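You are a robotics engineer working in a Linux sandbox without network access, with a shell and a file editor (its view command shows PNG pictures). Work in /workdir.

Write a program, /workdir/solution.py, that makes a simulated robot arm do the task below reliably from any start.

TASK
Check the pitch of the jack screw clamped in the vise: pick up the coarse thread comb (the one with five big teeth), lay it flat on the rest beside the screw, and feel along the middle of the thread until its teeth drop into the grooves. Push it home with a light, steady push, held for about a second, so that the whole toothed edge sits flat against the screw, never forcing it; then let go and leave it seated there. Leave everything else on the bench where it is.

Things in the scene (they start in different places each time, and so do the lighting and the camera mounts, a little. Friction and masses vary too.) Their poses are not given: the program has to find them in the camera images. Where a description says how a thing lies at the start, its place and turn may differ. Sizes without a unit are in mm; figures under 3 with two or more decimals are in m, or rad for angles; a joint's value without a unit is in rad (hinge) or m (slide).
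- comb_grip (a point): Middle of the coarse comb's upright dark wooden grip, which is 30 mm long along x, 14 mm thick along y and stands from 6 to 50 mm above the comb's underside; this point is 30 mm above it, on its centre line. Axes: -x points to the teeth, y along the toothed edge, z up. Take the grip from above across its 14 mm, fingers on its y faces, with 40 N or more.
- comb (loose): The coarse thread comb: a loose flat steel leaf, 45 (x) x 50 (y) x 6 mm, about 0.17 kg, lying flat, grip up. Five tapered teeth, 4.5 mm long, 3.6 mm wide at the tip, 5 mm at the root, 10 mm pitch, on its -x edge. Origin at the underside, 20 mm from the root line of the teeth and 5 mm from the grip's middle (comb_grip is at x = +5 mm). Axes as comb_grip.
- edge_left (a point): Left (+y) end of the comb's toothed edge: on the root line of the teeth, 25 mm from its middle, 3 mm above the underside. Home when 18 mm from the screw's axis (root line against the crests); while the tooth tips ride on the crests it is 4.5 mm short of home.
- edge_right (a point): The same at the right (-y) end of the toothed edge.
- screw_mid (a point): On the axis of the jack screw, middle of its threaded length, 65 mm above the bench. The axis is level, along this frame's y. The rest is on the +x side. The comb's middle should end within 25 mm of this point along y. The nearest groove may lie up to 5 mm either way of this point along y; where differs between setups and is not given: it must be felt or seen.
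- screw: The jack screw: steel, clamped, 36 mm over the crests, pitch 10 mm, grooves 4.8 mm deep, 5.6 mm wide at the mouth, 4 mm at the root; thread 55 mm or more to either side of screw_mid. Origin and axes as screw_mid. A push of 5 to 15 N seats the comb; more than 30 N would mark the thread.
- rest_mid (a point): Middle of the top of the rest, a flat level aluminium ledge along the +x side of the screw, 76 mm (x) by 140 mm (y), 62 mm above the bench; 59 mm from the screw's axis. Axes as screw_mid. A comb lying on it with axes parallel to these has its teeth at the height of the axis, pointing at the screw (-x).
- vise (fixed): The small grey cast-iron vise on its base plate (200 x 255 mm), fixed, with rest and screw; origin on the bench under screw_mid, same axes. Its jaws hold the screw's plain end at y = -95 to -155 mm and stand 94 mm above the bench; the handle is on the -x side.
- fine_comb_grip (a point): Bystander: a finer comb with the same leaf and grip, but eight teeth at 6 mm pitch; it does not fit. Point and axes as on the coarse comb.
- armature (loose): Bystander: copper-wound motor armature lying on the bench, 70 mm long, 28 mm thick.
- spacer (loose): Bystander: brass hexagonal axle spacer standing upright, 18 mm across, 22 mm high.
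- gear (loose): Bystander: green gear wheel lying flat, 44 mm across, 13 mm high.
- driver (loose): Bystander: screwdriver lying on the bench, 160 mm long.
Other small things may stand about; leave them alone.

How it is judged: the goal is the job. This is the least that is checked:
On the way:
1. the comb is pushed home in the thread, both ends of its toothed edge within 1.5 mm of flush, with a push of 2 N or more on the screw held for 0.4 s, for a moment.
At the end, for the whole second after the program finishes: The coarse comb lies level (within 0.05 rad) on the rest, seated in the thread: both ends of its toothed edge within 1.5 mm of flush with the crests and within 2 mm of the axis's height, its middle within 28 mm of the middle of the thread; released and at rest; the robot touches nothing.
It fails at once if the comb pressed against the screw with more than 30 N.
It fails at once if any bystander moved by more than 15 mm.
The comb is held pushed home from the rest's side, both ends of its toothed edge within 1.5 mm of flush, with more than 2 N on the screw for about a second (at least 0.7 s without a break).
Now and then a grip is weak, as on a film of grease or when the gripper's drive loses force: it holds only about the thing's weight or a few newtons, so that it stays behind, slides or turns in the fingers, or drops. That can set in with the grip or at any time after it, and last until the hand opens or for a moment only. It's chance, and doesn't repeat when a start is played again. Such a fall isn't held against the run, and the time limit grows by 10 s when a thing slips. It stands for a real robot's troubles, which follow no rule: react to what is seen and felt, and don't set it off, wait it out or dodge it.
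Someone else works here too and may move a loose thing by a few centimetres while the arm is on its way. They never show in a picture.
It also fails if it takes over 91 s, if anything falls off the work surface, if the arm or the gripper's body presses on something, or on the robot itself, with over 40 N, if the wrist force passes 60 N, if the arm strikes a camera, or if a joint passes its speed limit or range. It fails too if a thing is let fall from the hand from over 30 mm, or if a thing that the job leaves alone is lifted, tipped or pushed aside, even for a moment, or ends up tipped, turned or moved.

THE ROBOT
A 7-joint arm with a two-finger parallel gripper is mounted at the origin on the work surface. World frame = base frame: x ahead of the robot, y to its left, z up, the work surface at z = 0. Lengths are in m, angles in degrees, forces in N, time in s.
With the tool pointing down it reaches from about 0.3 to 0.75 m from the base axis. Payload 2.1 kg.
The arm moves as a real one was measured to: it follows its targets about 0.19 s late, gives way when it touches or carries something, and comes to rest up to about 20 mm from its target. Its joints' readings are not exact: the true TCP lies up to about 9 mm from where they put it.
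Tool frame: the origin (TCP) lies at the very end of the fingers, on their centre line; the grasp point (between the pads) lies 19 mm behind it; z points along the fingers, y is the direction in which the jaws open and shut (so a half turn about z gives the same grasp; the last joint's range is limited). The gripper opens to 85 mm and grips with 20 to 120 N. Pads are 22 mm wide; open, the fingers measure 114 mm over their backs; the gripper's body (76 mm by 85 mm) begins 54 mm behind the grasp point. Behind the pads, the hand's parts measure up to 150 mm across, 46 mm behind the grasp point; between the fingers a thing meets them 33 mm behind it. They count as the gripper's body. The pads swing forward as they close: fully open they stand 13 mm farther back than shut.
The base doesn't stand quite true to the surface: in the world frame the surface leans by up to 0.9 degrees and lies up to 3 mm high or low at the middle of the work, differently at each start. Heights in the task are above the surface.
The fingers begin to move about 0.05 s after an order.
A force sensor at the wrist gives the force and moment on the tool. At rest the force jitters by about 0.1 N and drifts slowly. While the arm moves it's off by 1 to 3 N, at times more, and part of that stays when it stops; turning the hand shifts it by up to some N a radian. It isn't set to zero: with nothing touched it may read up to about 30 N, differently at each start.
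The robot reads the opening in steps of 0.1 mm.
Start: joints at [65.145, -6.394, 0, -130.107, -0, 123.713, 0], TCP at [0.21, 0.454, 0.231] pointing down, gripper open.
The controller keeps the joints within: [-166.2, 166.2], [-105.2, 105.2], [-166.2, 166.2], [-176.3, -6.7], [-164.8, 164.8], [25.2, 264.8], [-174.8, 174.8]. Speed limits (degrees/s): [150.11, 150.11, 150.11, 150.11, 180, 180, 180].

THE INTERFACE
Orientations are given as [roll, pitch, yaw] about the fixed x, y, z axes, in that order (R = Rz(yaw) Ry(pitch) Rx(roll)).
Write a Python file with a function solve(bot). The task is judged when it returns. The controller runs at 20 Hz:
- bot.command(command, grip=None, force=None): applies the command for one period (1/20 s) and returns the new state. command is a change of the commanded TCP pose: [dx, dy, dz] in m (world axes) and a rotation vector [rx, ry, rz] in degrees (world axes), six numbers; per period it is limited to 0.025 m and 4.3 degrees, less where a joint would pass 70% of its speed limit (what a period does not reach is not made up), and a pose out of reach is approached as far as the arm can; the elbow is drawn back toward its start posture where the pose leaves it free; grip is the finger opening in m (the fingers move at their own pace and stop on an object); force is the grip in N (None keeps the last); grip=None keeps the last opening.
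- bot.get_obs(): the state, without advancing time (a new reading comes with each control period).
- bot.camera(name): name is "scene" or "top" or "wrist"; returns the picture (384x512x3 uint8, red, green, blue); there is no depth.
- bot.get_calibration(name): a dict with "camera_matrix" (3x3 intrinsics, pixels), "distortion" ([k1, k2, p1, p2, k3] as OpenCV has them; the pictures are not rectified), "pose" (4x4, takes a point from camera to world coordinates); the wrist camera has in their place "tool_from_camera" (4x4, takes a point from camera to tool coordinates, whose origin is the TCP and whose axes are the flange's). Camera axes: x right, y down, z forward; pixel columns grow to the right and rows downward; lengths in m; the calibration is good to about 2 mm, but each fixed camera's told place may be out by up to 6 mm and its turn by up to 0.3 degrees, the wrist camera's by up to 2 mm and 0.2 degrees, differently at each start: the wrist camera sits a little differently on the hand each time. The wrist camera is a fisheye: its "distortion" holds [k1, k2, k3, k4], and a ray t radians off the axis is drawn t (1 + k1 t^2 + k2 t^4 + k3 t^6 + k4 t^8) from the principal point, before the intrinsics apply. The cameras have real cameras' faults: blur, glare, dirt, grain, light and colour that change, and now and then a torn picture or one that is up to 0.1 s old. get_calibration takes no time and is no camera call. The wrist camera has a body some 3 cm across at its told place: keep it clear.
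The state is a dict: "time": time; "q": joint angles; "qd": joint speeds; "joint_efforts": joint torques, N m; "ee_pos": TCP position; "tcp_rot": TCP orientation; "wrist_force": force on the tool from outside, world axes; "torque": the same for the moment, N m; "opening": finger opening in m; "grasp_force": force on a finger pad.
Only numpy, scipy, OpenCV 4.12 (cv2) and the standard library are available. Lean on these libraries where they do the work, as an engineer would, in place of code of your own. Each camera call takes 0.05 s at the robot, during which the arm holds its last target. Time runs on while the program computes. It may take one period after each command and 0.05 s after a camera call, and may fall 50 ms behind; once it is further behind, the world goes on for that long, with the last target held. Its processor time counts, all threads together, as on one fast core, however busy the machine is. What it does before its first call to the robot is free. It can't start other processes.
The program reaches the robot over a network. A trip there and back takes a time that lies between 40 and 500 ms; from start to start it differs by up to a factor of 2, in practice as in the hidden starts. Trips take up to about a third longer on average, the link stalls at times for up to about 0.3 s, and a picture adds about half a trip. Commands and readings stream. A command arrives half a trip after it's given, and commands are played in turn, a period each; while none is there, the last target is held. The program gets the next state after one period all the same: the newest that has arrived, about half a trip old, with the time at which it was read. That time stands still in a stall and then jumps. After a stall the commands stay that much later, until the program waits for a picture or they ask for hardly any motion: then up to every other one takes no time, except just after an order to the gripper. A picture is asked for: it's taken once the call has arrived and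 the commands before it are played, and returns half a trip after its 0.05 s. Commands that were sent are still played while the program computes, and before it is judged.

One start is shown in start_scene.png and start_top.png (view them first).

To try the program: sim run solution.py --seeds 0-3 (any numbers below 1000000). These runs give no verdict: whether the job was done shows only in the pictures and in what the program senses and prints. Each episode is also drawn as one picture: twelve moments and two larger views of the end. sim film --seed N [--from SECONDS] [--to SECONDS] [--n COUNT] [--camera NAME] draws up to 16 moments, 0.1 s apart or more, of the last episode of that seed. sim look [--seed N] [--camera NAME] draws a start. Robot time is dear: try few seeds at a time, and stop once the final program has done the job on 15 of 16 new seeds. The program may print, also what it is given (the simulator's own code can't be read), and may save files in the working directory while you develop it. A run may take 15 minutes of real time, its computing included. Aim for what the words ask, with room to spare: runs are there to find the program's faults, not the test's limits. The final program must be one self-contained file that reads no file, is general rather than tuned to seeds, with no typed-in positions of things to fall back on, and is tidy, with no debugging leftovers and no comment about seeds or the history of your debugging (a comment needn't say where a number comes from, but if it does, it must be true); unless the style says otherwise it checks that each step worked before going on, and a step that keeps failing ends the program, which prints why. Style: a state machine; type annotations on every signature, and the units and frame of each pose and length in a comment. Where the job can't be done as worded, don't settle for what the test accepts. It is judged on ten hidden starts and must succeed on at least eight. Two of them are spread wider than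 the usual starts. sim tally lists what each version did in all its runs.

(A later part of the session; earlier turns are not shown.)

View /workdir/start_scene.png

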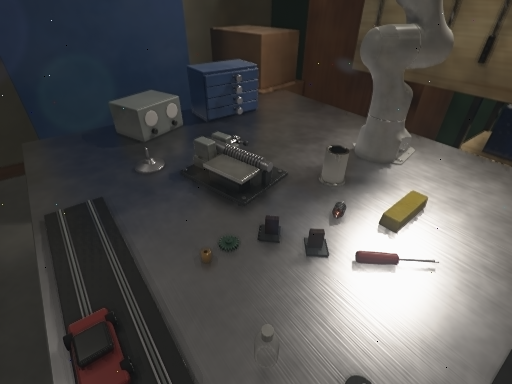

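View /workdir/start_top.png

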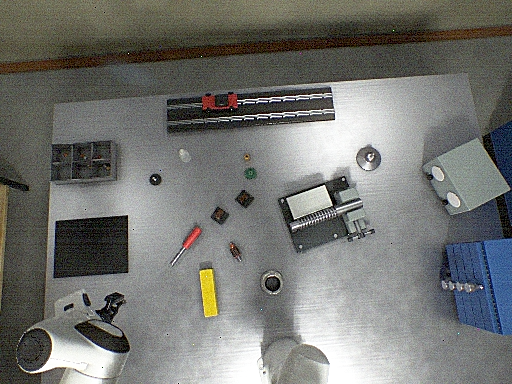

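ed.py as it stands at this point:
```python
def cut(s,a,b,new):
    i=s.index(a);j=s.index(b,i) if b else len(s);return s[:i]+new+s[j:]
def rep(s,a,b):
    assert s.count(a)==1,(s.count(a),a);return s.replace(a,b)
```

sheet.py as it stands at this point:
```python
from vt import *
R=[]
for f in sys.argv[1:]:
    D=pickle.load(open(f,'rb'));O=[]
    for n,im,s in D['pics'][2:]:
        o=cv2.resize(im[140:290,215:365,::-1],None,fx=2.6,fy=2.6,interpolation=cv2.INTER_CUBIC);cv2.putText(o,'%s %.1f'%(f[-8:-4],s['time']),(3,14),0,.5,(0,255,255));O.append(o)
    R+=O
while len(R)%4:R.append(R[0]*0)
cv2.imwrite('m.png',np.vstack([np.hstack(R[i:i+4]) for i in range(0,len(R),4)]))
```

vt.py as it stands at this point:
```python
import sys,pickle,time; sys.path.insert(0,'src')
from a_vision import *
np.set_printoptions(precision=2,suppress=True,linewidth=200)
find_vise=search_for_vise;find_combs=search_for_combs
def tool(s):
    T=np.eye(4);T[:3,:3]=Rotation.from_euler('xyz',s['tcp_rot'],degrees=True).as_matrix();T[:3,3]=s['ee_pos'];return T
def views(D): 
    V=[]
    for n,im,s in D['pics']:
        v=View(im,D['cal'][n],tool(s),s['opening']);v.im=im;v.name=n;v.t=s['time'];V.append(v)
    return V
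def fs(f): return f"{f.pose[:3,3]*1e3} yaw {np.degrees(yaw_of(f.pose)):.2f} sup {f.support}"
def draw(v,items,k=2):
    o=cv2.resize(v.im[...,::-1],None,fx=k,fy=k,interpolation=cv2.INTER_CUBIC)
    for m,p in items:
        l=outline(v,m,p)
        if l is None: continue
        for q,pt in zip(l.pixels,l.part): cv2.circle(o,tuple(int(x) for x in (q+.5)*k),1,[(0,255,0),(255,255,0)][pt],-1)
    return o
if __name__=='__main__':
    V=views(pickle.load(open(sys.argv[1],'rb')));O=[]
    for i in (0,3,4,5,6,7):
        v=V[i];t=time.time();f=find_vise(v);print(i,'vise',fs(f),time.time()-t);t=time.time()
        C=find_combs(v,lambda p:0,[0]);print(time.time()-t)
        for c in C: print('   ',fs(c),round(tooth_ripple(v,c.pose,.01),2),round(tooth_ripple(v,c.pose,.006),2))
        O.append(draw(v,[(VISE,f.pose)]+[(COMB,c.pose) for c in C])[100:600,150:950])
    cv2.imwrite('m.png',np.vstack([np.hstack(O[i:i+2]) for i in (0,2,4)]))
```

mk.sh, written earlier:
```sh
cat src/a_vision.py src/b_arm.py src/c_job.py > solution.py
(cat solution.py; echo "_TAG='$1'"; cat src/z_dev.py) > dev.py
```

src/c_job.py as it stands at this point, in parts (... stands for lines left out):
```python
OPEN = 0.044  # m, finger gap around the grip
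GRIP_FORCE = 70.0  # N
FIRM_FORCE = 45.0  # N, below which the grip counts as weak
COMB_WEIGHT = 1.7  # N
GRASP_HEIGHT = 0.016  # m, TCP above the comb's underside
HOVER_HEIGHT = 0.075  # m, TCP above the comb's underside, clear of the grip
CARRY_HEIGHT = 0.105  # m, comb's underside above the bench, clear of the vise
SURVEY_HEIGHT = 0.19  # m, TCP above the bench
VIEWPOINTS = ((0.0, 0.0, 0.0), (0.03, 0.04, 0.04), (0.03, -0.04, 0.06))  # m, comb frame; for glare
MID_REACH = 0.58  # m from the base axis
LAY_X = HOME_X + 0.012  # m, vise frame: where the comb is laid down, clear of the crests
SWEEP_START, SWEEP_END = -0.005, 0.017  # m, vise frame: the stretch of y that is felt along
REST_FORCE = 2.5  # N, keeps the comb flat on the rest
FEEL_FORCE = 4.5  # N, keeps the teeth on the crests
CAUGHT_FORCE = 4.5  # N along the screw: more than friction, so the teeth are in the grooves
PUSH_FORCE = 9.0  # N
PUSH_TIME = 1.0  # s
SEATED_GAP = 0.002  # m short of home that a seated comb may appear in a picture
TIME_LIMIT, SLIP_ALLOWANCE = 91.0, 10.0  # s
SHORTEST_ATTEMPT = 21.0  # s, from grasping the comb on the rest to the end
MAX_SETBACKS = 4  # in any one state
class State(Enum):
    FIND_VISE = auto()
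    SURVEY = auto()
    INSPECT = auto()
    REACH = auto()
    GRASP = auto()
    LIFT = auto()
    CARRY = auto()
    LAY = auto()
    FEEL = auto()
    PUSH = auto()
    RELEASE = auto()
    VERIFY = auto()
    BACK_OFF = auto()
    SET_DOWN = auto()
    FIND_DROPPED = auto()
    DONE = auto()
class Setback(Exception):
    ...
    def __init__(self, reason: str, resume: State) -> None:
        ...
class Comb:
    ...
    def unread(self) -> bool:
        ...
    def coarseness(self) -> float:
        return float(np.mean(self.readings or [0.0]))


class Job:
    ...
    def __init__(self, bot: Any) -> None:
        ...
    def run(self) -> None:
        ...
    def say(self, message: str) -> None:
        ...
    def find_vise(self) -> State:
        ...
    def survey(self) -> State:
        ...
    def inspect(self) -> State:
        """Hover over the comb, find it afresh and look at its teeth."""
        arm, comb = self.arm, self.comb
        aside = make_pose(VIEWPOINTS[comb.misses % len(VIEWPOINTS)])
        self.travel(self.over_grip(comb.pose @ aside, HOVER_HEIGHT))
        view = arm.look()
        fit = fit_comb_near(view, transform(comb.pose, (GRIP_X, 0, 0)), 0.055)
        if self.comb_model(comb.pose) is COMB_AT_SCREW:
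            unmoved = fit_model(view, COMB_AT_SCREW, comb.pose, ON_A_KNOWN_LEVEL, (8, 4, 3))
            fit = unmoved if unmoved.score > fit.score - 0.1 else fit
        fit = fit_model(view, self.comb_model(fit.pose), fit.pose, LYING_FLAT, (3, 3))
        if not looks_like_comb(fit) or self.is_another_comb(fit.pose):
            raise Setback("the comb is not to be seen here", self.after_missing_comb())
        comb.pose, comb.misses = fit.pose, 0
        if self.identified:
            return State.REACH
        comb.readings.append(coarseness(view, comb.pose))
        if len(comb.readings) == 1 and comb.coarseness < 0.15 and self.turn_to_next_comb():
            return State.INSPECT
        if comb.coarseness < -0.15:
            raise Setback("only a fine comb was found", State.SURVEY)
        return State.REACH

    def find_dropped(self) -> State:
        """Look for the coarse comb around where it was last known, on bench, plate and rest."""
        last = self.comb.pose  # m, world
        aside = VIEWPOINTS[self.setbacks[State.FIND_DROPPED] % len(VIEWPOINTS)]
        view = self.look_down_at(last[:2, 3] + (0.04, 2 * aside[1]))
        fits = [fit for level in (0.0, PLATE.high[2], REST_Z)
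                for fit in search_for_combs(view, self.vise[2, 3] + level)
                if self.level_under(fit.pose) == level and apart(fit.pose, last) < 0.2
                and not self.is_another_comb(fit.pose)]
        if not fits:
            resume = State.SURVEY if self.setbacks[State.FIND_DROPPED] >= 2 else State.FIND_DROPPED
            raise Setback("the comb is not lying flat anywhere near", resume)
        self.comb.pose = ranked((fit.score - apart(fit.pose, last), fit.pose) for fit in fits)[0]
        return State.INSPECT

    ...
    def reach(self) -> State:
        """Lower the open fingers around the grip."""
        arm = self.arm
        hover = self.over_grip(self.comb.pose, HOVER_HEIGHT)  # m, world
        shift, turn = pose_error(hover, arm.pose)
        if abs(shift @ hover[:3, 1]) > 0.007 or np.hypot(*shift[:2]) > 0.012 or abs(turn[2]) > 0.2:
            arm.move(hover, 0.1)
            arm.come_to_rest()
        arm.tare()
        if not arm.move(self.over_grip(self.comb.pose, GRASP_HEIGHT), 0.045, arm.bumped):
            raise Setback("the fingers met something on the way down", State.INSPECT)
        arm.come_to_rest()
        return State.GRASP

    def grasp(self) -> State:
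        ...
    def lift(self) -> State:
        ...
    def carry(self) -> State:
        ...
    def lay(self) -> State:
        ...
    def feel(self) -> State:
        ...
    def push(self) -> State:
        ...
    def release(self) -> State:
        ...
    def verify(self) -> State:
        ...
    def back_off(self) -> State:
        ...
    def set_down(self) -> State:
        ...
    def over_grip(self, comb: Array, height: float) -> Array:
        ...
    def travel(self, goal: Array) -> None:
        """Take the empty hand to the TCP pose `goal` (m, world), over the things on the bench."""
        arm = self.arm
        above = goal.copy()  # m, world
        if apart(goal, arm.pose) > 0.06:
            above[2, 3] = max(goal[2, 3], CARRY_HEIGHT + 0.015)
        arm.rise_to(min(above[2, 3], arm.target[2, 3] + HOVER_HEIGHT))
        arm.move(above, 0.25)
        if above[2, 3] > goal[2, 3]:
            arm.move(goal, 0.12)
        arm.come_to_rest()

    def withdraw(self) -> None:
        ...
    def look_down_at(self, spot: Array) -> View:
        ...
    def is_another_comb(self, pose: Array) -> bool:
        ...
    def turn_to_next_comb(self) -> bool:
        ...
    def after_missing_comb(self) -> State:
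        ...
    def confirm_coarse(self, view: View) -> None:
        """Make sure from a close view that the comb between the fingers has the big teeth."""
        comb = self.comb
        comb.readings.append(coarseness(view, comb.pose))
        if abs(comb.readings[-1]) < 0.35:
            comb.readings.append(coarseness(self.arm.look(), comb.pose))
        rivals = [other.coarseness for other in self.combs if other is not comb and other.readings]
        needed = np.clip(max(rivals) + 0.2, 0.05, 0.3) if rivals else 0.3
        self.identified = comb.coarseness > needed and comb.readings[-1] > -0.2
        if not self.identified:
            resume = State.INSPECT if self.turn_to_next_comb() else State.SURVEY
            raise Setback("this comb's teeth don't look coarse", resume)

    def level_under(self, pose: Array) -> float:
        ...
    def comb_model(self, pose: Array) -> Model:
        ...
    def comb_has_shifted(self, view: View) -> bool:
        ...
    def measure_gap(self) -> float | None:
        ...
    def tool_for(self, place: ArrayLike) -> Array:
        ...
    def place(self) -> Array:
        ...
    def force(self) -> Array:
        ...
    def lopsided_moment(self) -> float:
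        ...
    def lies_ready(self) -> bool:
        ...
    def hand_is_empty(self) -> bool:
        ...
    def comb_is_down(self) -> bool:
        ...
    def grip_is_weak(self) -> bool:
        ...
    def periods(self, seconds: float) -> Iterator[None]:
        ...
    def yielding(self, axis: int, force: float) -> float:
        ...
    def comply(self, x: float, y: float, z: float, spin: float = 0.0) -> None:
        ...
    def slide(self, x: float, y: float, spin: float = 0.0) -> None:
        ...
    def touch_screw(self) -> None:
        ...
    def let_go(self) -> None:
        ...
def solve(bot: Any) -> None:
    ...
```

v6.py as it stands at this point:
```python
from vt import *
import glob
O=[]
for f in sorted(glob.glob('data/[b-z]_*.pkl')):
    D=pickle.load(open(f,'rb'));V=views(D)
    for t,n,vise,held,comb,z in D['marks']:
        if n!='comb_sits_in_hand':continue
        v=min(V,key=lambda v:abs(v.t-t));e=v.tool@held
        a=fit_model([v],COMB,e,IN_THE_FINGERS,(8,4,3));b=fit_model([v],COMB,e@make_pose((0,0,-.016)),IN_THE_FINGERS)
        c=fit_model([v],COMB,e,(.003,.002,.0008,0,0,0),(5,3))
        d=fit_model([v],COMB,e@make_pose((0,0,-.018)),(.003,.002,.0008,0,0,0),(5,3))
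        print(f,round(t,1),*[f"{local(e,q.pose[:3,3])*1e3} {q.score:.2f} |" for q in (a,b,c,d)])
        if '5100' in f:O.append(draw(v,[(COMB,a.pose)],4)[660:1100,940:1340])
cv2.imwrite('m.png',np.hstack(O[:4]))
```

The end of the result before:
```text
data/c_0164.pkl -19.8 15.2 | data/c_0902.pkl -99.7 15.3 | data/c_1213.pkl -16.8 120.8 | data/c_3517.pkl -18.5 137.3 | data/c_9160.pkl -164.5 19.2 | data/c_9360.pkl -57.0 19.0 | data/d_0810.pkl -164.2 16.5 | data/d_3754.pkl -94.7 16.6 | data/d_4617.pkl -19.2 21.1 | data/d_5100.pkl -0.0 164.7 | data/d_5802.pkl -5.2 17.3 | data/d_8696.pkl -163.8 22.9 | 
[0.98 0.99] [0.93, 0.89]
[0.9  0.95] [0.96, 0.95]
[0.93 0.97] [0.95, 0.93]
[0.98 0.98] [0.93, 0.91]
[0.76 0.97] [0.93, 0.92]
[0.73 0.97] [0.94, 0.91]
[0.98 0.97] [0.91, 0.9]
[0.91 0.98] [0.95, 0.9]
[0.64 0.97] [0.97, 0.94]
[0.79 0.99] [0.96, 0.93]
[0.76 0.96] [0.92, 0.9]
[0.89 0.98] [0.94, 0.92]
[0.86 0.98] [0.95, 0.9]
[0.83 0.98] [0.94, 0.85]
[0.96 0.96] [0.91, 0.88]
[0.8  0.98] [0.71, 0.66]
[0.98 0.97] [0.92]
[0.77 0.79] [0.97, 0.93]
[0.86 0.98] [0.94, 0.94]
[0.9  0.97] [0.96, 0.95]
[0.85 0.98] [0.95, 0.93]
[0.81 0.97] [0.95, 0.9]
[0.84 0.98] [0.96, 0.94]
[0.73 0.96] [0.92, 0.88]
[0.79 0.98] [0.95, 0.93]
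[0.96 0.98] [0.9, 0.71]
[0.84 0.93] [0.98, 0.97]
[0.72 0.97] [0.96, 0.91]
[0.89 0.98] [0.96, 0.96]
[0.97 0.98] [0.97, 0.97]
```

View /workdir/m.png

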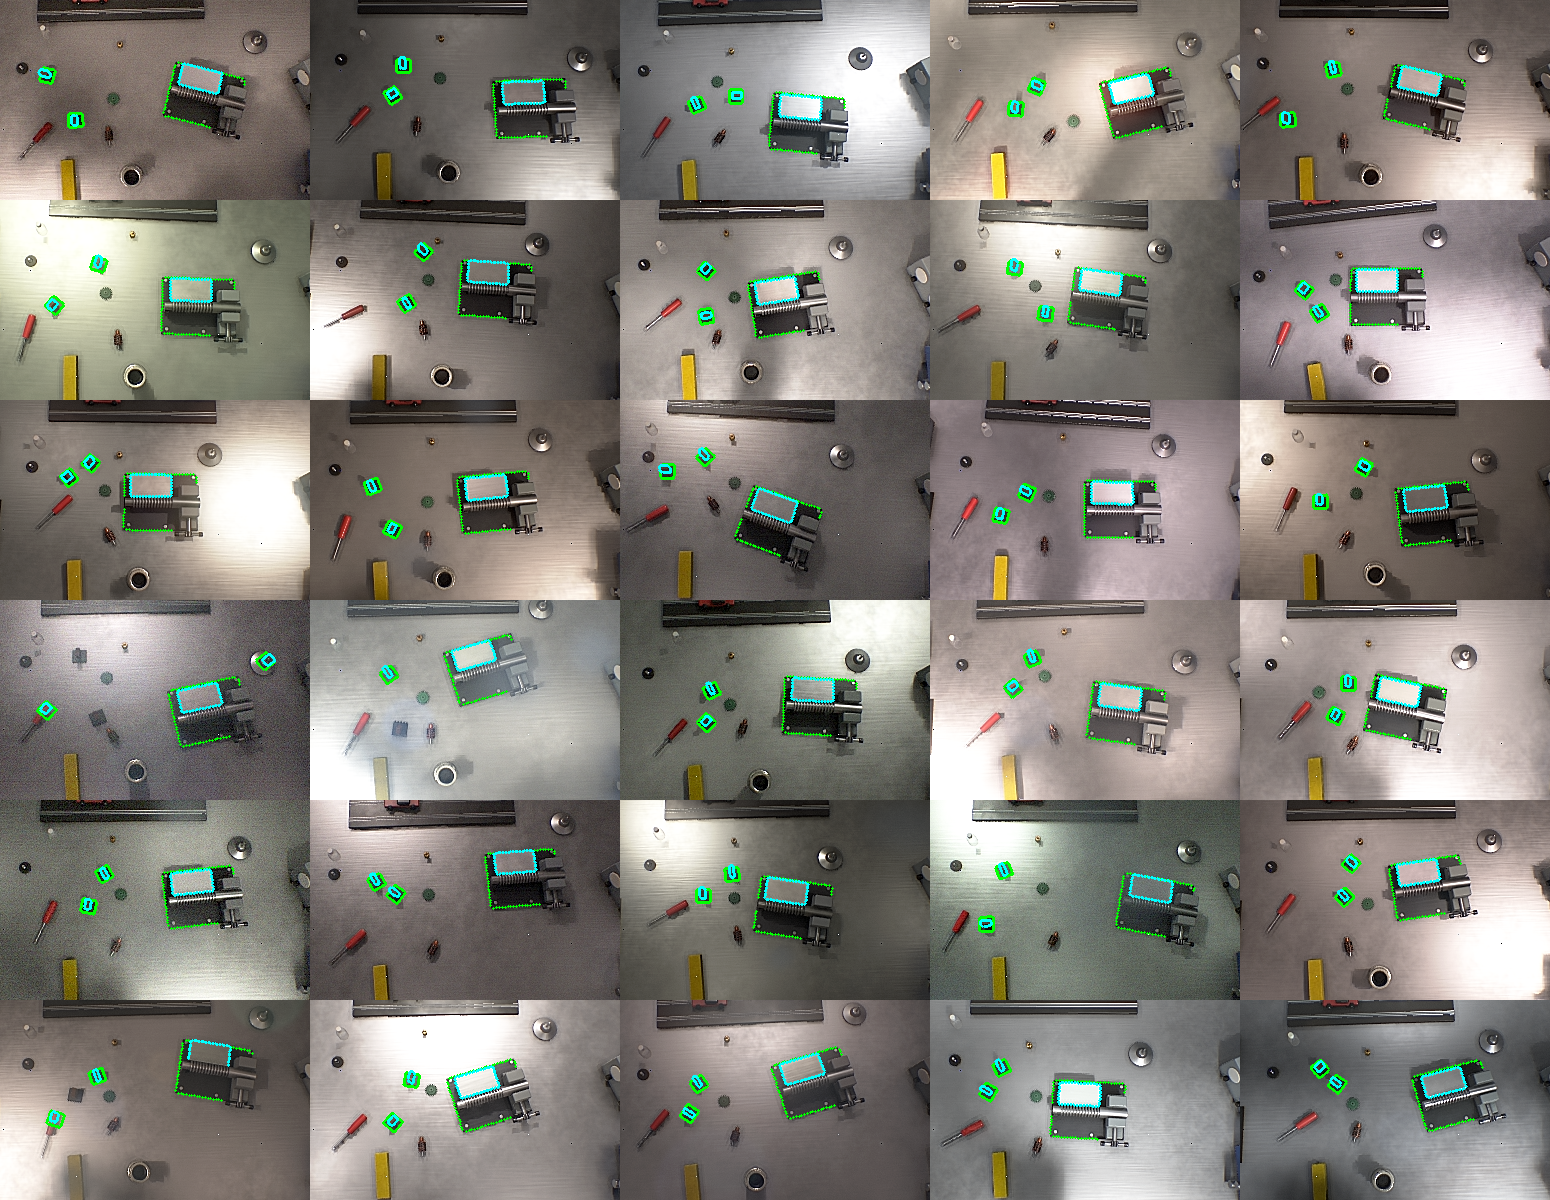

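```bash
cd /workdir; python3 - <<'E'
from ed import *
s=open('src/c_job.py').read()
s=rep(s,"        fit = fit_comb_near(view, transform(comb.pose, (GRIP_X, 0, 0)), 0.055)\n",'''        foot = transform(comb.pose, (GRIP_X, 0, 0))  # of the grip; m, world
        fit = fit_comb_near(view, foot, 0.055)
        if self.is_another_comb(fit.pose):
            fit = fit_comb_near(view, foot, 0.030)
''')
open('src/c_job.py','w').write(s)
E
sh mk.sh f; cat dev.py - > inject.py <<'E'
_sv=Job.survey
def _s2(j):
    r=_sv(j)
    if len(j.combs)>1 and apart(j.combs[0].pose,j.combs[1].pose)<.085: j.comb=j.combs[1];print('  SWAPPED')
    return r
Job.survey=_s2
E
sim run inject.py --seeds 106,115,129
```

```text
seed 106: ran (37.69 s, 1.32 s of it while the program computed)
  peaks (forces smoothed over 0.04 s; joint_speed as a share of its limit): {'wrist_N': 8.37, 'joint_speed': 0.35}
  printed:
        0.8 find_vise [ 549.81 -121.35] -1.5 n=2
        5.0 survey [[696.0, 100.0], [499.0, 148.0]] delay 0.49
        8.0 inspect [694.02 103.13  -1.59] y50.1 s[0.9  0.66] [[0.81], []]
       12.0 grasp [692.97 104.29  -1.06] y49.4 s[0.46 0.42] [[0.81, 0.89], []]
       14.9 comb_has_shifted False 69 F[-0.16  0.14 -0.35]
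       18.3 comb_has_shifted False 69 F[-0.05  0.14 -0.01]
       18.3 carry [ 551.3  -129.     -0.58] -0.7
       23.9 lay [50.61 -5.42 58.04] F[-0.18 -0.17  1.94]
       27.3 touch_screw [41.15 -6.2  57.85] F[ 3.4  -0.37  1.96]
       30.0 feel [38.49  0.78 57.76] F[ 1.37 -0.51  3.98]
    32.6 s: pushed with 8.2 N, 4.6 mm past first touch.
       32.6 push [36.55  1.16 57.72] F[ 8.24 -0.89  1.11] in 4.6 M 0.00 rot [-0.02  0.09 -0.04]
       36.2 measure_gap gap -0.5 [36.88 -0.71 62.74] y1.0 s[0.88 0.6 ]
    36.2 s: done; the coarse comb is seen seated, -0.5 mm from home.
    saved data/f_7033.pkl
seed 115: ran (57.6 s, 3.34 s of it while the program computed)
  peaks (forces smoothed over 0.04 s; joint_speed as a share of its limit): {'wrist_N': 1.42, 'joint_speed': 0.47}
  printed:
        0.9 find_vise [ 429.53 -200.85] 10.8 n=0
        4.3 survey [[438.0, 140.0], [656.0, 206.0]] delay 0.41
        7.1 inspect [655.93 206.41   0.  ] y1.0 s[0.87 0.82] [[0.14], []]
       10.8 inspect [432.94 143.81  -1.58] y23.8 s[0.92 0.82] [[0.14], [0.07]]
       14.2 inspect [432.81 143.99  -0.96] y23.9 s[0.84 0.87] [[0.14, 0.29], [0.07]]
       17.0 grasp [432.38 144.83  -1.58] y22.1 s[0.26 0.49] [[0.14, 0.29, 0.04, 0.07], [0.07]]
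    17.0 s: GRASP: this comb's teeth don't look coarse.
       21.1 survey [[432.0, 127.0], [644.0, 190.0]] delay 0.43
       24.6 inspect [433.09 143.73  -2.56] y23.7 s[0.9  0.82] [[0.25], []]
       28.4 grasp [643.95 190.15   0.  ] y-0.9 s[0.25 0.45] [[0.25, 0.08, 0.08], []]
    28.4 s: GRASP: this comb's teeth don't look coarse.
       31.8 inspect [432.64 145.15  -2.44] y21.8 s[0.96 0.65] [[0.25, 0.08, 0.08], [0.01]]
       35.1 inspect [432.93 144.26  -1.64] y23.4 s[0.86 0.91] [[0.25, 0.08, 0.08, 0.27], [0.01]]
       37.9 grasp [432.32 144.87  -1.72] y21.7 s[0.23 0.42] [[0.25, 0.08, 0.08, 0.27, 0.16, 0.13], [0.01]]
    37.9 s: GRASP: this comb's teeth don't look coarse.
       40.9 survey [[437.0, 138.0], [654.0, 204.0]] delay 0.43
       43.5 inspect [433.08 143.73  -1.83] y23.5 s[0.9  0.84] [[0.29], []]
       46.4 grasp [653.55 203.88   0.  ] y1.7 s[0.28 0.49] [[0.29, 0.07, 0.07], []]
    46.4 s: GRASP: this comb's teeth don't look coarse.
       49.9 inspect [431.78 144.49  -0.33] y21.4 s[0.93 0.85] [[0.29, 0.07, 0.07], [0.13]]
       53.3 inspect [432.5  144.01  -0.66] y23.9 s[0.85 0.87] [[0.29, 0.07, 0.07, 0.37], [0.13]]
       56.2 grasp [431.59 144.08  -0.02] y22.0 s[0.4  0.42] [[0.29, 0.07, 0.07, 0.37, 0.03, 0.03], [0.13]]
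    56.2 s: GRASP: this comb's teeth don't look coarse.
    56.2 s: stopped, because GRASP keeps failing.
    saved data/f_8842.pkl
seed 129: ran (36.42 s, 1.35 s of it while the program computed)
  peaks (forces smoothed over 0.04 s; joint_speed as a share of its limit): {'wrist_N': 8.5, 'joint_speed': 0.35}
  printed:
        0.9 find_vise [ 513.95 -204.54] 13.6 n=2
        4.3 survey [[596.0, 162.0], [655.0, 227.0]] delay 0.37
        7.4 inspect [593.85 166.57   0.38] y55.3 s[0.88 0.82] [[0.84], []]
       11.2 grasp [593.16 167.5    1.96] y55.2 s[0.62 0.45] [[0.84, 0.89], []]
       13.9 comb_has_shifted False 68 F[ 0.12  0.07 -0.47]
       17.5 comb_has_shifted False 68 F[ 0.02  0.14 -0.04]
       17.5 carry [ 517.35 -216.13   -1.71] 13.8
       22.2 lay [50.29 -5.6  62.65] F[-0.28  0.28  1.96]
       26.0 touch_screw [40.37 -7.89 62.41] F[ 3.38 -1.31  2.19]
       28.9 feel [37.59  0.27 62.25] F[ 0.95 -0.25  3.78]
    31.5 s: pushed with 8.4 N, 4.6 mm past first touch.
       31.5 push [35.75  0.23 62.15] F[ 8.36 -0.14  1.76] in 4.6 M 0.00 rot [ 0.08  0.06 -0.14]
       35.0 measure_gap gap -0.7 [36.66 -1.91 63.22] y1.1 s[0.83 0.74]
    35.0 s: done; the coarse comb is seen seated, -0.7 mm from home.
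    saved data/f_2619.pkl
seed 106 drawn, picture: /workdir/pics/film_28_106.png
seed 115 drawn, picture: /workdir/pics/film_28_115.png
seed 129 drawn, picture: /workdir/pics/film_28_129.png
3 run
```

```bash
cd /workdir; python3 sheet.py data/f_8842.pkl; python3 -c "
import cv2;m=cv2.imread('m.png');cv2.imwrite('m.png',m[:1170])"
```

View /workdir/m.png

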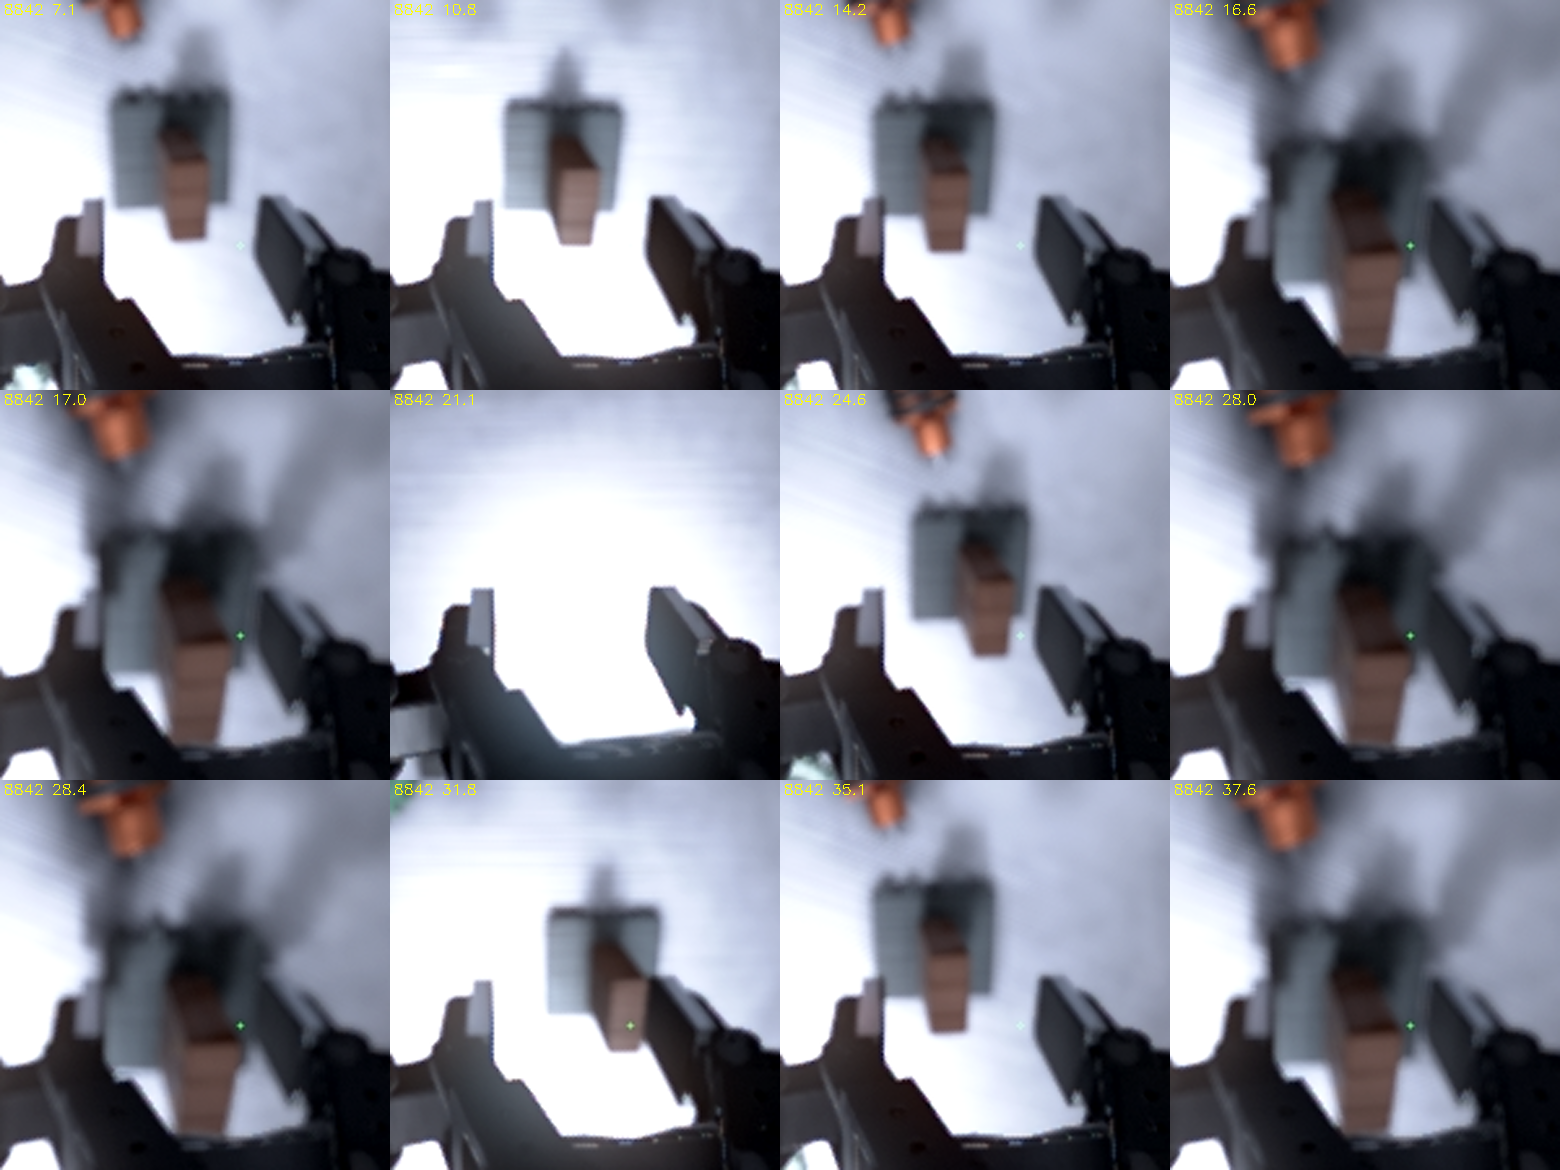

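```bash
cd /workdir; cat > ds.py <<'E'
from vt import *
import glob
S=[]
known={'p2_5937':(.67,.12),'p2_9161':(.686,.15),'p2_7377':(.506,.287),'p2_2675':(.537,.135),'f_8842':(.434,.142)}
for f in sorted(glob.glob('data/[b-z]_*.pkl'))+glob.glob('data/p2*'):
    if '/e_' in f: continue
    D=pickle.load(open(f,'rb'));V=views(D);n=f[5:-4]
    g=[m for m in D['marks'] if m[1]=='grasp']
    c=np.array(known[n]) if n in known else g[0][4][:2,3];tend=99 if n in known else g[0][0]
    C=find_combs(V[1],0)[:2];fine=max(C,key=lambda k:np.linalg.norm(k.pose[:2,3]-c)).pose
    co=min(C,key=lambda k:np.linalg.norm(k.pose[:2,3]-c)).pose
    for v in V[1:]:
        if v.t>tend:break
        h=v.tool[2,3]
        for lab in (1,0):
            p=co if lab else fine
            if h<.15 and apart(p,v.tool)>.13: continue
            if h>.05 or not lab:
                k=fit_comb_near(v,transform(p,(GRIP_X,0,0)),.035 if lab else .02);k=fit_model(v,COMB,k.pose,LYING_FLAT,(3,3))
                if k.score<.55: continue
                if lab: co=k.pose
            else: k=fit_allowing_slip(v,COMB,p,BARELY_MOVED)
            xs=np.arange(-.034,-.0099,.0005);ys=np.arange(-.03,.0301,.0005)
            G=np.stack(np.meshgrid(xs,ys,[.003],indexing='ij'),-1)[:,:,0]
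            S.append((n,v.t,lab,'S' if h>.15 else 'H' if h>.05 else 'G',v.sample(v.project(transform(k.pose,G)))[...,BRIGHT],coarseness(v,k.pose)))
pickle.dump(S,open('ds.pkl','wb'));print(len(S))
O=[]
for n,t,lab,kind,a,c in sorted([s for s in S if s[3]!='S'],key=lambda s:(-s[2],s[5])):
    o=cv2.resize(np.clip(np.sqrt(a/a.max())*255,0,255).astype('u1'),None,fx=1.6,fy=1.6);o=np.pad(o,((14,2),(2,2)));cv2.putText(o,f'{n} {lab}{kind} {c:.2f}',(2,11),0,.4,255);O.append(o)
while len(O)%8:O.append(O[0]*0)
cv2.imwrite('m.png',np.vstack([np.hstack(O[i:i+8]) for i in range(0,len(O),8)]))
E
OPENBLAS_NUM_THREADS=1 python3 ds.py
cat > ev.py <<'E'
import pickle,numpy as np
from scipy.ndimage import gaussian_filter1d as g
np.set_printoptions(precision=2,suppress=True,linewidth=220)
S=pickle.load(open('ds.pkl','rb'));xs=np.arange(-34,-9.9,.5);ys=np.arange(-30,30.1,.5)
def pur(a,fl,W=21,rows=(-26,-18),ns=10):
    m=abs(ys)<=W;a=a[(xs>=rows[0])&(xs<=rows[1])][:,m] if a.ndim>1 else a[None,m]
    a=g(a,1)-g(a,6,mode='nearest');a=a/np.sqrt(g(a*a,ns)+fl**2)
    c,f=[2*abs((a*np.exp(2j*np.pi*ys[m]/p)).mean(1)).max()**2 for p in(10,6)];return c-f
def L(a):return np.log(a+.05)
def med(a,q):
    a=g(a,1.5,axis=1)[(xs>=-26)&(xs<=-18)];best=-9
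    for sh in range(-4,5):
        s=a[:,60+sh+np.arange(-40,41,10)];d=(s[:,1:-1]-(s[:,2:]+s[:,:-2])/2)*(-1.)**np.arange(7)
        best=max(best,np.quantile(d,q,axis=1).max())
    return best*10
def edge(a,pw):
    d=np.maximum(g(g(L(a),1.5,axis=0,order=1),1,axis=1),0)**pw*np.exp(-.5*((xs[:,None]+22.5)/4)**2) if 0 else np.maximum(-g(g(L(a),1.5,axis=0,order=1),1,axis=1),0)**pw*np.exp(-.5*((xs[:,None]+22.5)/4)**2)
    return (d*xs[:,None]).sum(0)/(d.sum(0)+1e-15)
M={'old':lambda a:pur(a,.003),'dx':lambda a:pur(g(L(a),3,axis=0,order=1),.0005),
 'dxx4':lambda a:pur(g(L(a),1,axis=0)-g(L(a),8,axis=0),.002),
 'dxx8':lambda a:pur(g(L(a),2,axis=0)-g(L(a),16,axis=0),.003),
 'dxx8n':lambda a:pur(g(L(a),2,axis=0)-g(L(a),16,axis=0),.003,ns=5),
 'med.5':lambda a:med(L(a),.5),'med.3':lambda a:med(L(a),.3),
 'medx.3':lambda a:med(g(L(a),1,axis=0)-g(L(a),12,axis=0),.3),
 'medx.17':lambda a:med(g(L(a),1,axis=0)-g(L(a),12,axis=0),.17),
 'edge1':lambda a:pur(edge(a,1),.1),'edge2':lambda a:pur(edge(a,2),.1)}
for k,f in M.items():
    r=np.array([f(s[4]) for s in S]);lab=np.array([s[2] for s in S]);kind=np.array([s[3] for s in S]);h=np.array(['8842' in s[0] for s in S])
    print(k.ljust(8),'H+',np.sort(r[(lab==1)&(kind=='H')])[:7],'G+',np.sort(r[(lab==1)&(kind=='G')])[[0,5,9,10,11]],'neg',np.sort(r[(lab==0)&(kind!='S')])[-5:],'Sneg',np.sort(r[(lab==0)&(kind=='S')])[-2:],'115S',r[h&(kind=='S')])
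E
python3 ev.py
```

View /workdir/m.png

```text
122
old      H+ [0.13 0.24 0.24 0.25 0.27 0.3  0.35] G+ [0.03 0.08 0.18 0.38 0.55] neg [0.01 0.02 0.05 0.07 0.14] Sneg [0.28 0.42] 115S [ 0.15 -0.01  0.07  0.06  0.28  0.08]
dx       H+ [0.1  0.28 0.29 0.31 0.32 0.34 0.37] G+ [0.02 0.16 0.29 0.54 0.61] neg [0.13 0.16 0.18 0.25 0.27] Sneg [0.41 0.44] 115S [0.49 0.01 0.15 0.08 0.76 0.06]
dxx4     H+ [0.14 0.23 0.35 0.35 0.36 0.37 0.42] G+ [-0.03  0.11  0.14  0.58  0.6 ] neg [0.13 0.13 0.14 0.22 0.22] Sneg [0.41 0.47] 115S [0.29 0.08 0.1  0.05 0.57 0.05]
dxx8     H+ [0.1  0.18 0.19 0.19 0.23 0.3  0.39] G+ [-0.04  0.09  0.25  0.45  0.52] neg [0.12 0.14 0.14 0.16 0.21] Sneg [0.43 0.47] 115S [ 0.33 -0.01  0.11  0.05  0.56  0.04]
dxx8n    H+ [0.07 0.17 0.18 0.19 0.21 0.31 0.46] G+ [-0.07  0.11  0.25  0.44  0.55] neg [0.09 0.13 0.13 0.15 0.17] Sneg [0.4  0.46] 115S [ 0.3  -0.    0.1   0.05  0.55  0.04]
med.5    H+ [-0.09  0.44  0.46  0.77  0.81  0.89  0.9 ] G+ [0.73 1.33 1.45 1.53 1.55] neg [0.33 0.5  0.67 0.74 1.67] Sneg [0.48 1.32] 115S [0.45 0.05 0.1  0.07 1.06 0.09]
med.3    H+ [-0.14  0.07  0.07  0.13  0.16  0.18  0.25] G+ [-0.05  0.29  0.65  0.73  0.88] neg [0.05 0.09 0.18 0.24 0.29] Sneg [0.22 0.33] 115S [ 0.25 -0.13 -0.11 -0.    0.77 -0.13]
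medx.3   H+ [0.01 0.07 0.08 0.11 0.11 0.12 0.18] G+ [-0.14  0.01  0.09  0.4   0.43] neg [0.07 0.09 0.09 0.1  0.34] Sneg [0.17 0.23] 115S [0.1  0.02 0.04 0.03 0.47 0.03]
medx.17  H+ [-0.05 -0.04  0.04  0.06  0.09  0.09  0.16] G+ [-0.29 -0.21 -0.12  0.33  0.37] neg [0.03 0.04 0.06 0.08 0.26] Sneg [0.15 0.22] 115S [ 0.01  0.01  0.03 -0.01  0.24 -0.01]
edge1    H+ [0.03 0.07 0.1  0.11 0.13 0.14 0.15] G+ [-0.    0.05  0.08  0.12  0.23] neg [0.05 0.07 0.13 0.16 0.22] Sneg [0.13 0.17] 115S [-0.    0.01  0.    0.01  0.26  0.01]
edge2    H+ [0.   0.06 0.07 0.1  0.11 0.11 0.13] G+ [-0.01  0.05  0.11  0.13  0.16] neg [0.05 0.08 0.17 0.18 0.26] Sneg [0.19 0.21] 115S [0.04 0.   0.01 0.02 0.36 0.01]
```

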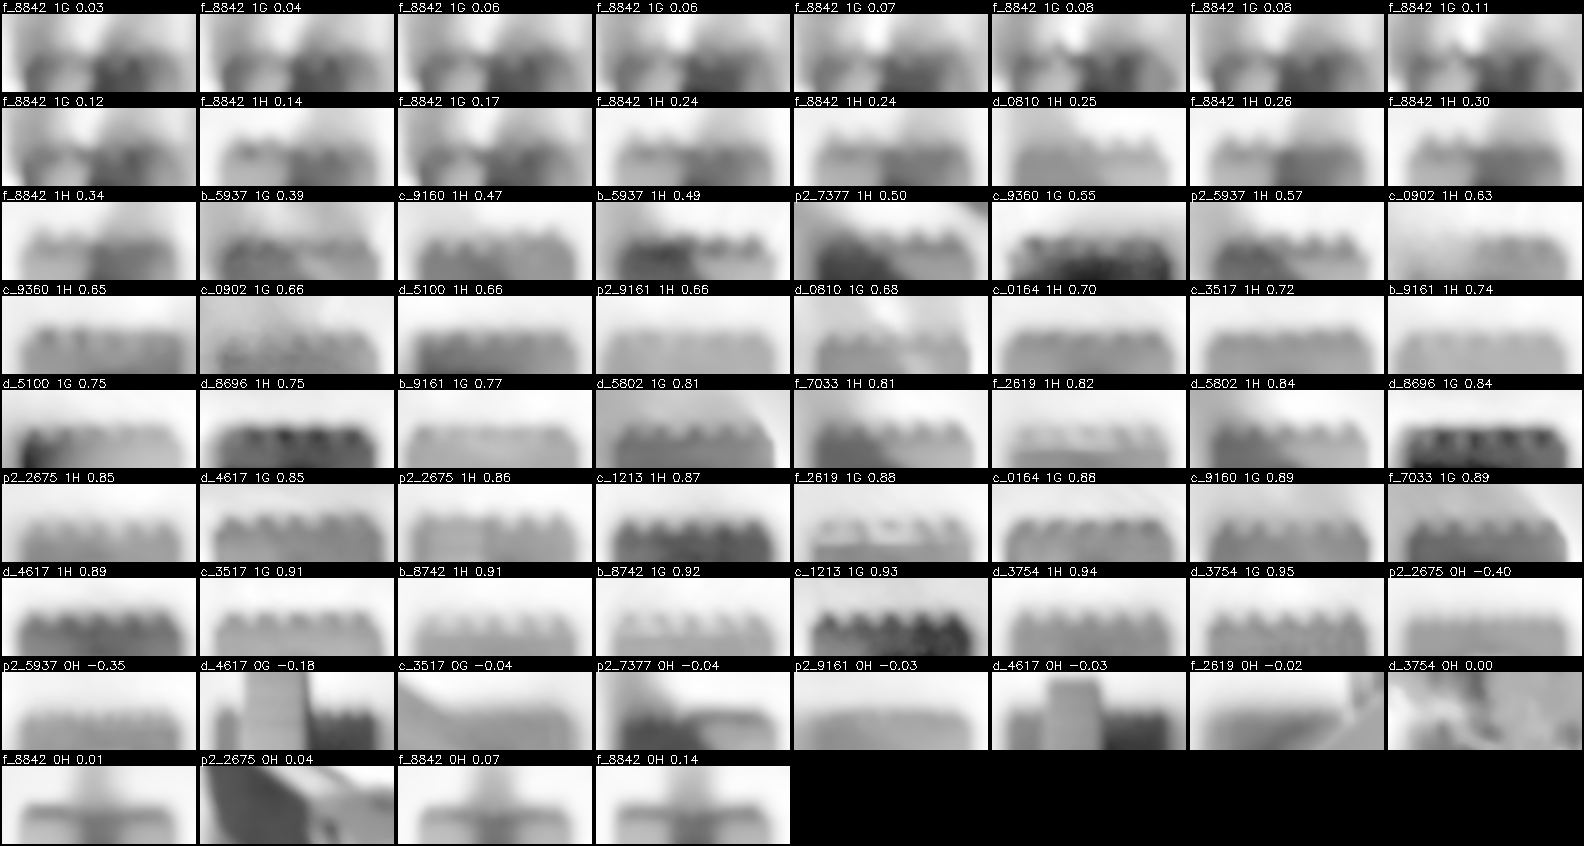

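```bash
cd /workdir; python3 - <<'E'
from ed import *
s=open('src/c_job.py').read()
s=cut(s,"VIEWPOINTS =","MID_REACH",'''# Shifts of the hovering hand that get round glare and shadows; m, comb frame.
VIEWPOINTS = ((0.0, 0.0, 0.0), (0.045, 0.035, 0.03), (0.10, -0.01, 0.035))
CLEARLY = 0.35  # coarseness, either way, that leaves no doubt about a comb
''')
s=rep(s,"        return float(np.mean(self.readings or [0.0]))",'        """Mean of the two clearest readings; a spoilt picture reads about zero."""\n        return float(np.mean(sorted(self.readings, key=abs)[-2:] or [0.0]))')
s=rep(s,"        aside = make_pose(VIEWPOINTS[comb.misses % len(VIEWPOINTS)])\n","        looks = 0 if self.identified else len(comb.readings)\n        aside = make_pose(VIEWPOINTS[(looks + comb.misses) % len(VIEWPOINTS)])\n")
s=cut(s,"        if len(comb.readings) == 1 and","        if comb.coarseness < -0.15",'''        if abs(comb.coarseness) < CLEARLY and looks + 1 < len(VIEWPOINTS):
            return State.INSPECT
        if comb.coarseness < CLEARLY and looks < len(VIEWPOINTS) and self.turn_to_next_comb():
            return State.INSPECT
''')
s=cut(s,"        if abs(comb.readings[-1]) < 0.35","        self.identified = comb",'''        rivals = [other.coarseness for other in self.combs if other is not comb and other.readings]
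        needed = np.interp(max(rivals, default=1.0), (-CLEARLY, 0.05, 0.25), (0.0, 0.14, CLEARLY))
''')
s=rep(s,'"""Make sure from a close view that the comb between the fingers has the big teeth."""','''"""Make sure that the comb between the fingers has the big teeth.

        The finer the other comb has looked, the less is asked of this one.
        """''')
s=rep(s,"self.identified = comb.coarseness > needed and comb.readings[-1] > -0.2","self.identified = bool(comb.coarseness > needed and comb.readings[-1] > -0.2)")
s=rep(s,"            arm.move(hover, 0.1)\n            arm.come_to_rest()\n","            self.travel(hover)\n")
s=rep(s,"(0.04, 2 * aside[1]))","(0.04 + aside[0] / 2, 2 * aside[1]))")
s=rep(s,"        above = goal.copy()  # m, world\n","        goal = goal.copy()\n        goal[:2, 3] *= min(1.0, FULL_REACH / np.hypot(*goal[:2, 3]))\n        above = goal.copy()  # m, world\n")
s=rep(s,"MID_REACH = 0.58  #","MID_REACH, FULL_REACH = 0.58, 0.78  #")
open('src/c_job.py','w').write(s)
E
sh mk.sh g; cat dev.py - > inject.py <<'E'
_sv=Job.survey
def _s2(j):
    r=_sv(j)
    if len(j.combs)>1 and apart(j.combs[0].pose,j.combs[1].pose)<.1: j.comb=j.combs[1];print('  SWAPPED')
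    return r
Job.survey=_s2
E
sim run inject.py --seeds 115,121
```

```text
seed 115: ran (63.23 s, 1.96 s of it while the program computed)
  peaks (forces smoothed over 0.04 s; joint_speed as a share of its limit): {'wrist_N': 8.28, 'joint_speed': 0.42}
  printed:
        0.9 find_vise [ 429.53 -200.85] 10.8 n=0
        4.3 survey [[438.0, 140.0], [656.0, 206.0]] delay 0.41
        7.1 inspect [432.91 143.71  -1.45] y23.1 s[0.87 0.82] [[0.15], []]
        9.7 inspect [434.94 143.28  -3.06] y22.6 s[0.91 0.88] [[0.15, 0.4], []]
       12.1 inspect [434.88 141.72  -5.93] y22.4 s[0.96 0.86] [[0.15, 0.4, 0.73], []]
       19.0 grasp [434.65 141.38   1.59] y23.4 s[0.21 0.  ] [[0.15, 0.4, 0.73, 0.2], []]
       21.8 comb_has_shifted False 68 F[0.22 0.01 0.23]
       25.1 comb_has_shifted False 68 F[-0.03 -0.12 -0.05]
       25.1 carry [ 427.22 -211.57    3.83] 11.7
       29.9 lay [53.21 -4.89 60.73] F[-0.4   0.24  2.  ]
       33.9 touch_screw [37.2  -4.73 60.5 ] F[ 3.43 -0.04  1.8 ]
       37.6 feel [37.2  -3.75 60.34] F[ 4.13 -4.5   2.01]
    40.5 s: pushed with 7.8 N, 0.3 mm past first touch.
       40.5 push [36.86 -4.05 60.35] F[7.84 0.2  2.65] in 0.3 M 0.00 rot [ 0.16  0.37 -0.14]
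       44.5 measure_gap gap 3.2 [36.98 -6.74 63.16] y1.6 s[0.88 0.72]
    44.5 s: VERIFY: the comb did not stay seated.
       45.5 inspect [ 466.08 -210.07   64.62] y12.8 s[0.94 0.61] [[0.15, 0.4, 0.73, 0.2], []]
       48.7 grasp [ 465.85 -209.39   64.39] y11.6 s[0.73 0.46] [[0.15, 0.4, 0.73, 0.2], []]
       50.7 touch_screw [36.65 -4.56 60.65] F[3.32 1.31 1.88]
       55.4 feel [36.63 -3.44 60.48] F[ 4.25 -4.56  2.18]
    58.2 s: pushed with 7.8 N, 0.3 mm past first touch.
       58.2 push [36.31 -3.74 60.46] F[7.79 0.23 2.74] in 0.3 M 0.00 rot [ 0.13  0.35 -0.14]
       61.8 measure_gap gap 2.0 [36.22 -7.16 65.13] y0.9 s[0.92 0.73]
    61.8 s: done; the coarse comb is seen seated, +2.0 mm from home.
    saved data/g_8842.pkl
seed 121: ran (42.03 s, 1.34 s of it while the program computed)
  peaks (forces smoothed over 0.04 s; joint_speed as a share of its limit): {'wrist_N': 8.65, 'joint_speed': 0.49}; upsets: ['comb was moved 15 mm at 2.8 s']
  printed:
        0.9 find_vise [ 580.92 -241.1 ] 2.4 n=2
        4.3 survey [[623.0, 258.0], [563.0, 174.0]] delay 0.38
        9.2 inspect [627.42 260.69   0.11] y-151.5 s[0.9  0.83] [[0.86], []]
       13.1 grasp [626.86 261.91   1.82] y-151.0 s[0.32 0.46] [[0.86, 0.93], []]
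       16.0 comb_has_shifted False 68 F[-0.11 -0.15 -0.45]
       20.1 comb_has_shifted False 68 F[ 0.07  0.11 -0.05]
       20.1 carry [ 582.12 -245.52   11.77] 4.1
       26.4 lay [51.53 -7.04 49.41] F[-0.42  0.07  1.87]
       29.3 touch_screw [46.02 -8.92 49.25] F[ 3.38 -0.83  2.21]
       31.9 feel [43.67 -3.05 49.28] F[ 1.45 -0.33  3.91]
    36.8 s: pushed with 8.6 N, 4.7 mm past first touch.
       36.8 push [41.28 -3.04 49.21] F[ 8.6  -0.17  2.34] in 4.7 M -0.04 rot [-0.2   0.2   0.24]
       40.6 measure_gap gap 1.0 [37.22 -6.12 57.22] y0.9 s[0.78 0.25]
    40.6 s: done; the coarse comb is seen seated, +1.0 mm from home.
    saved data/g_4704.pkl
seed 115 drawn, picture: /workdir/pics/film_30_115.png
seed 121 drawn, picture: /workdir/pics/film_30_121.png
2 run
```

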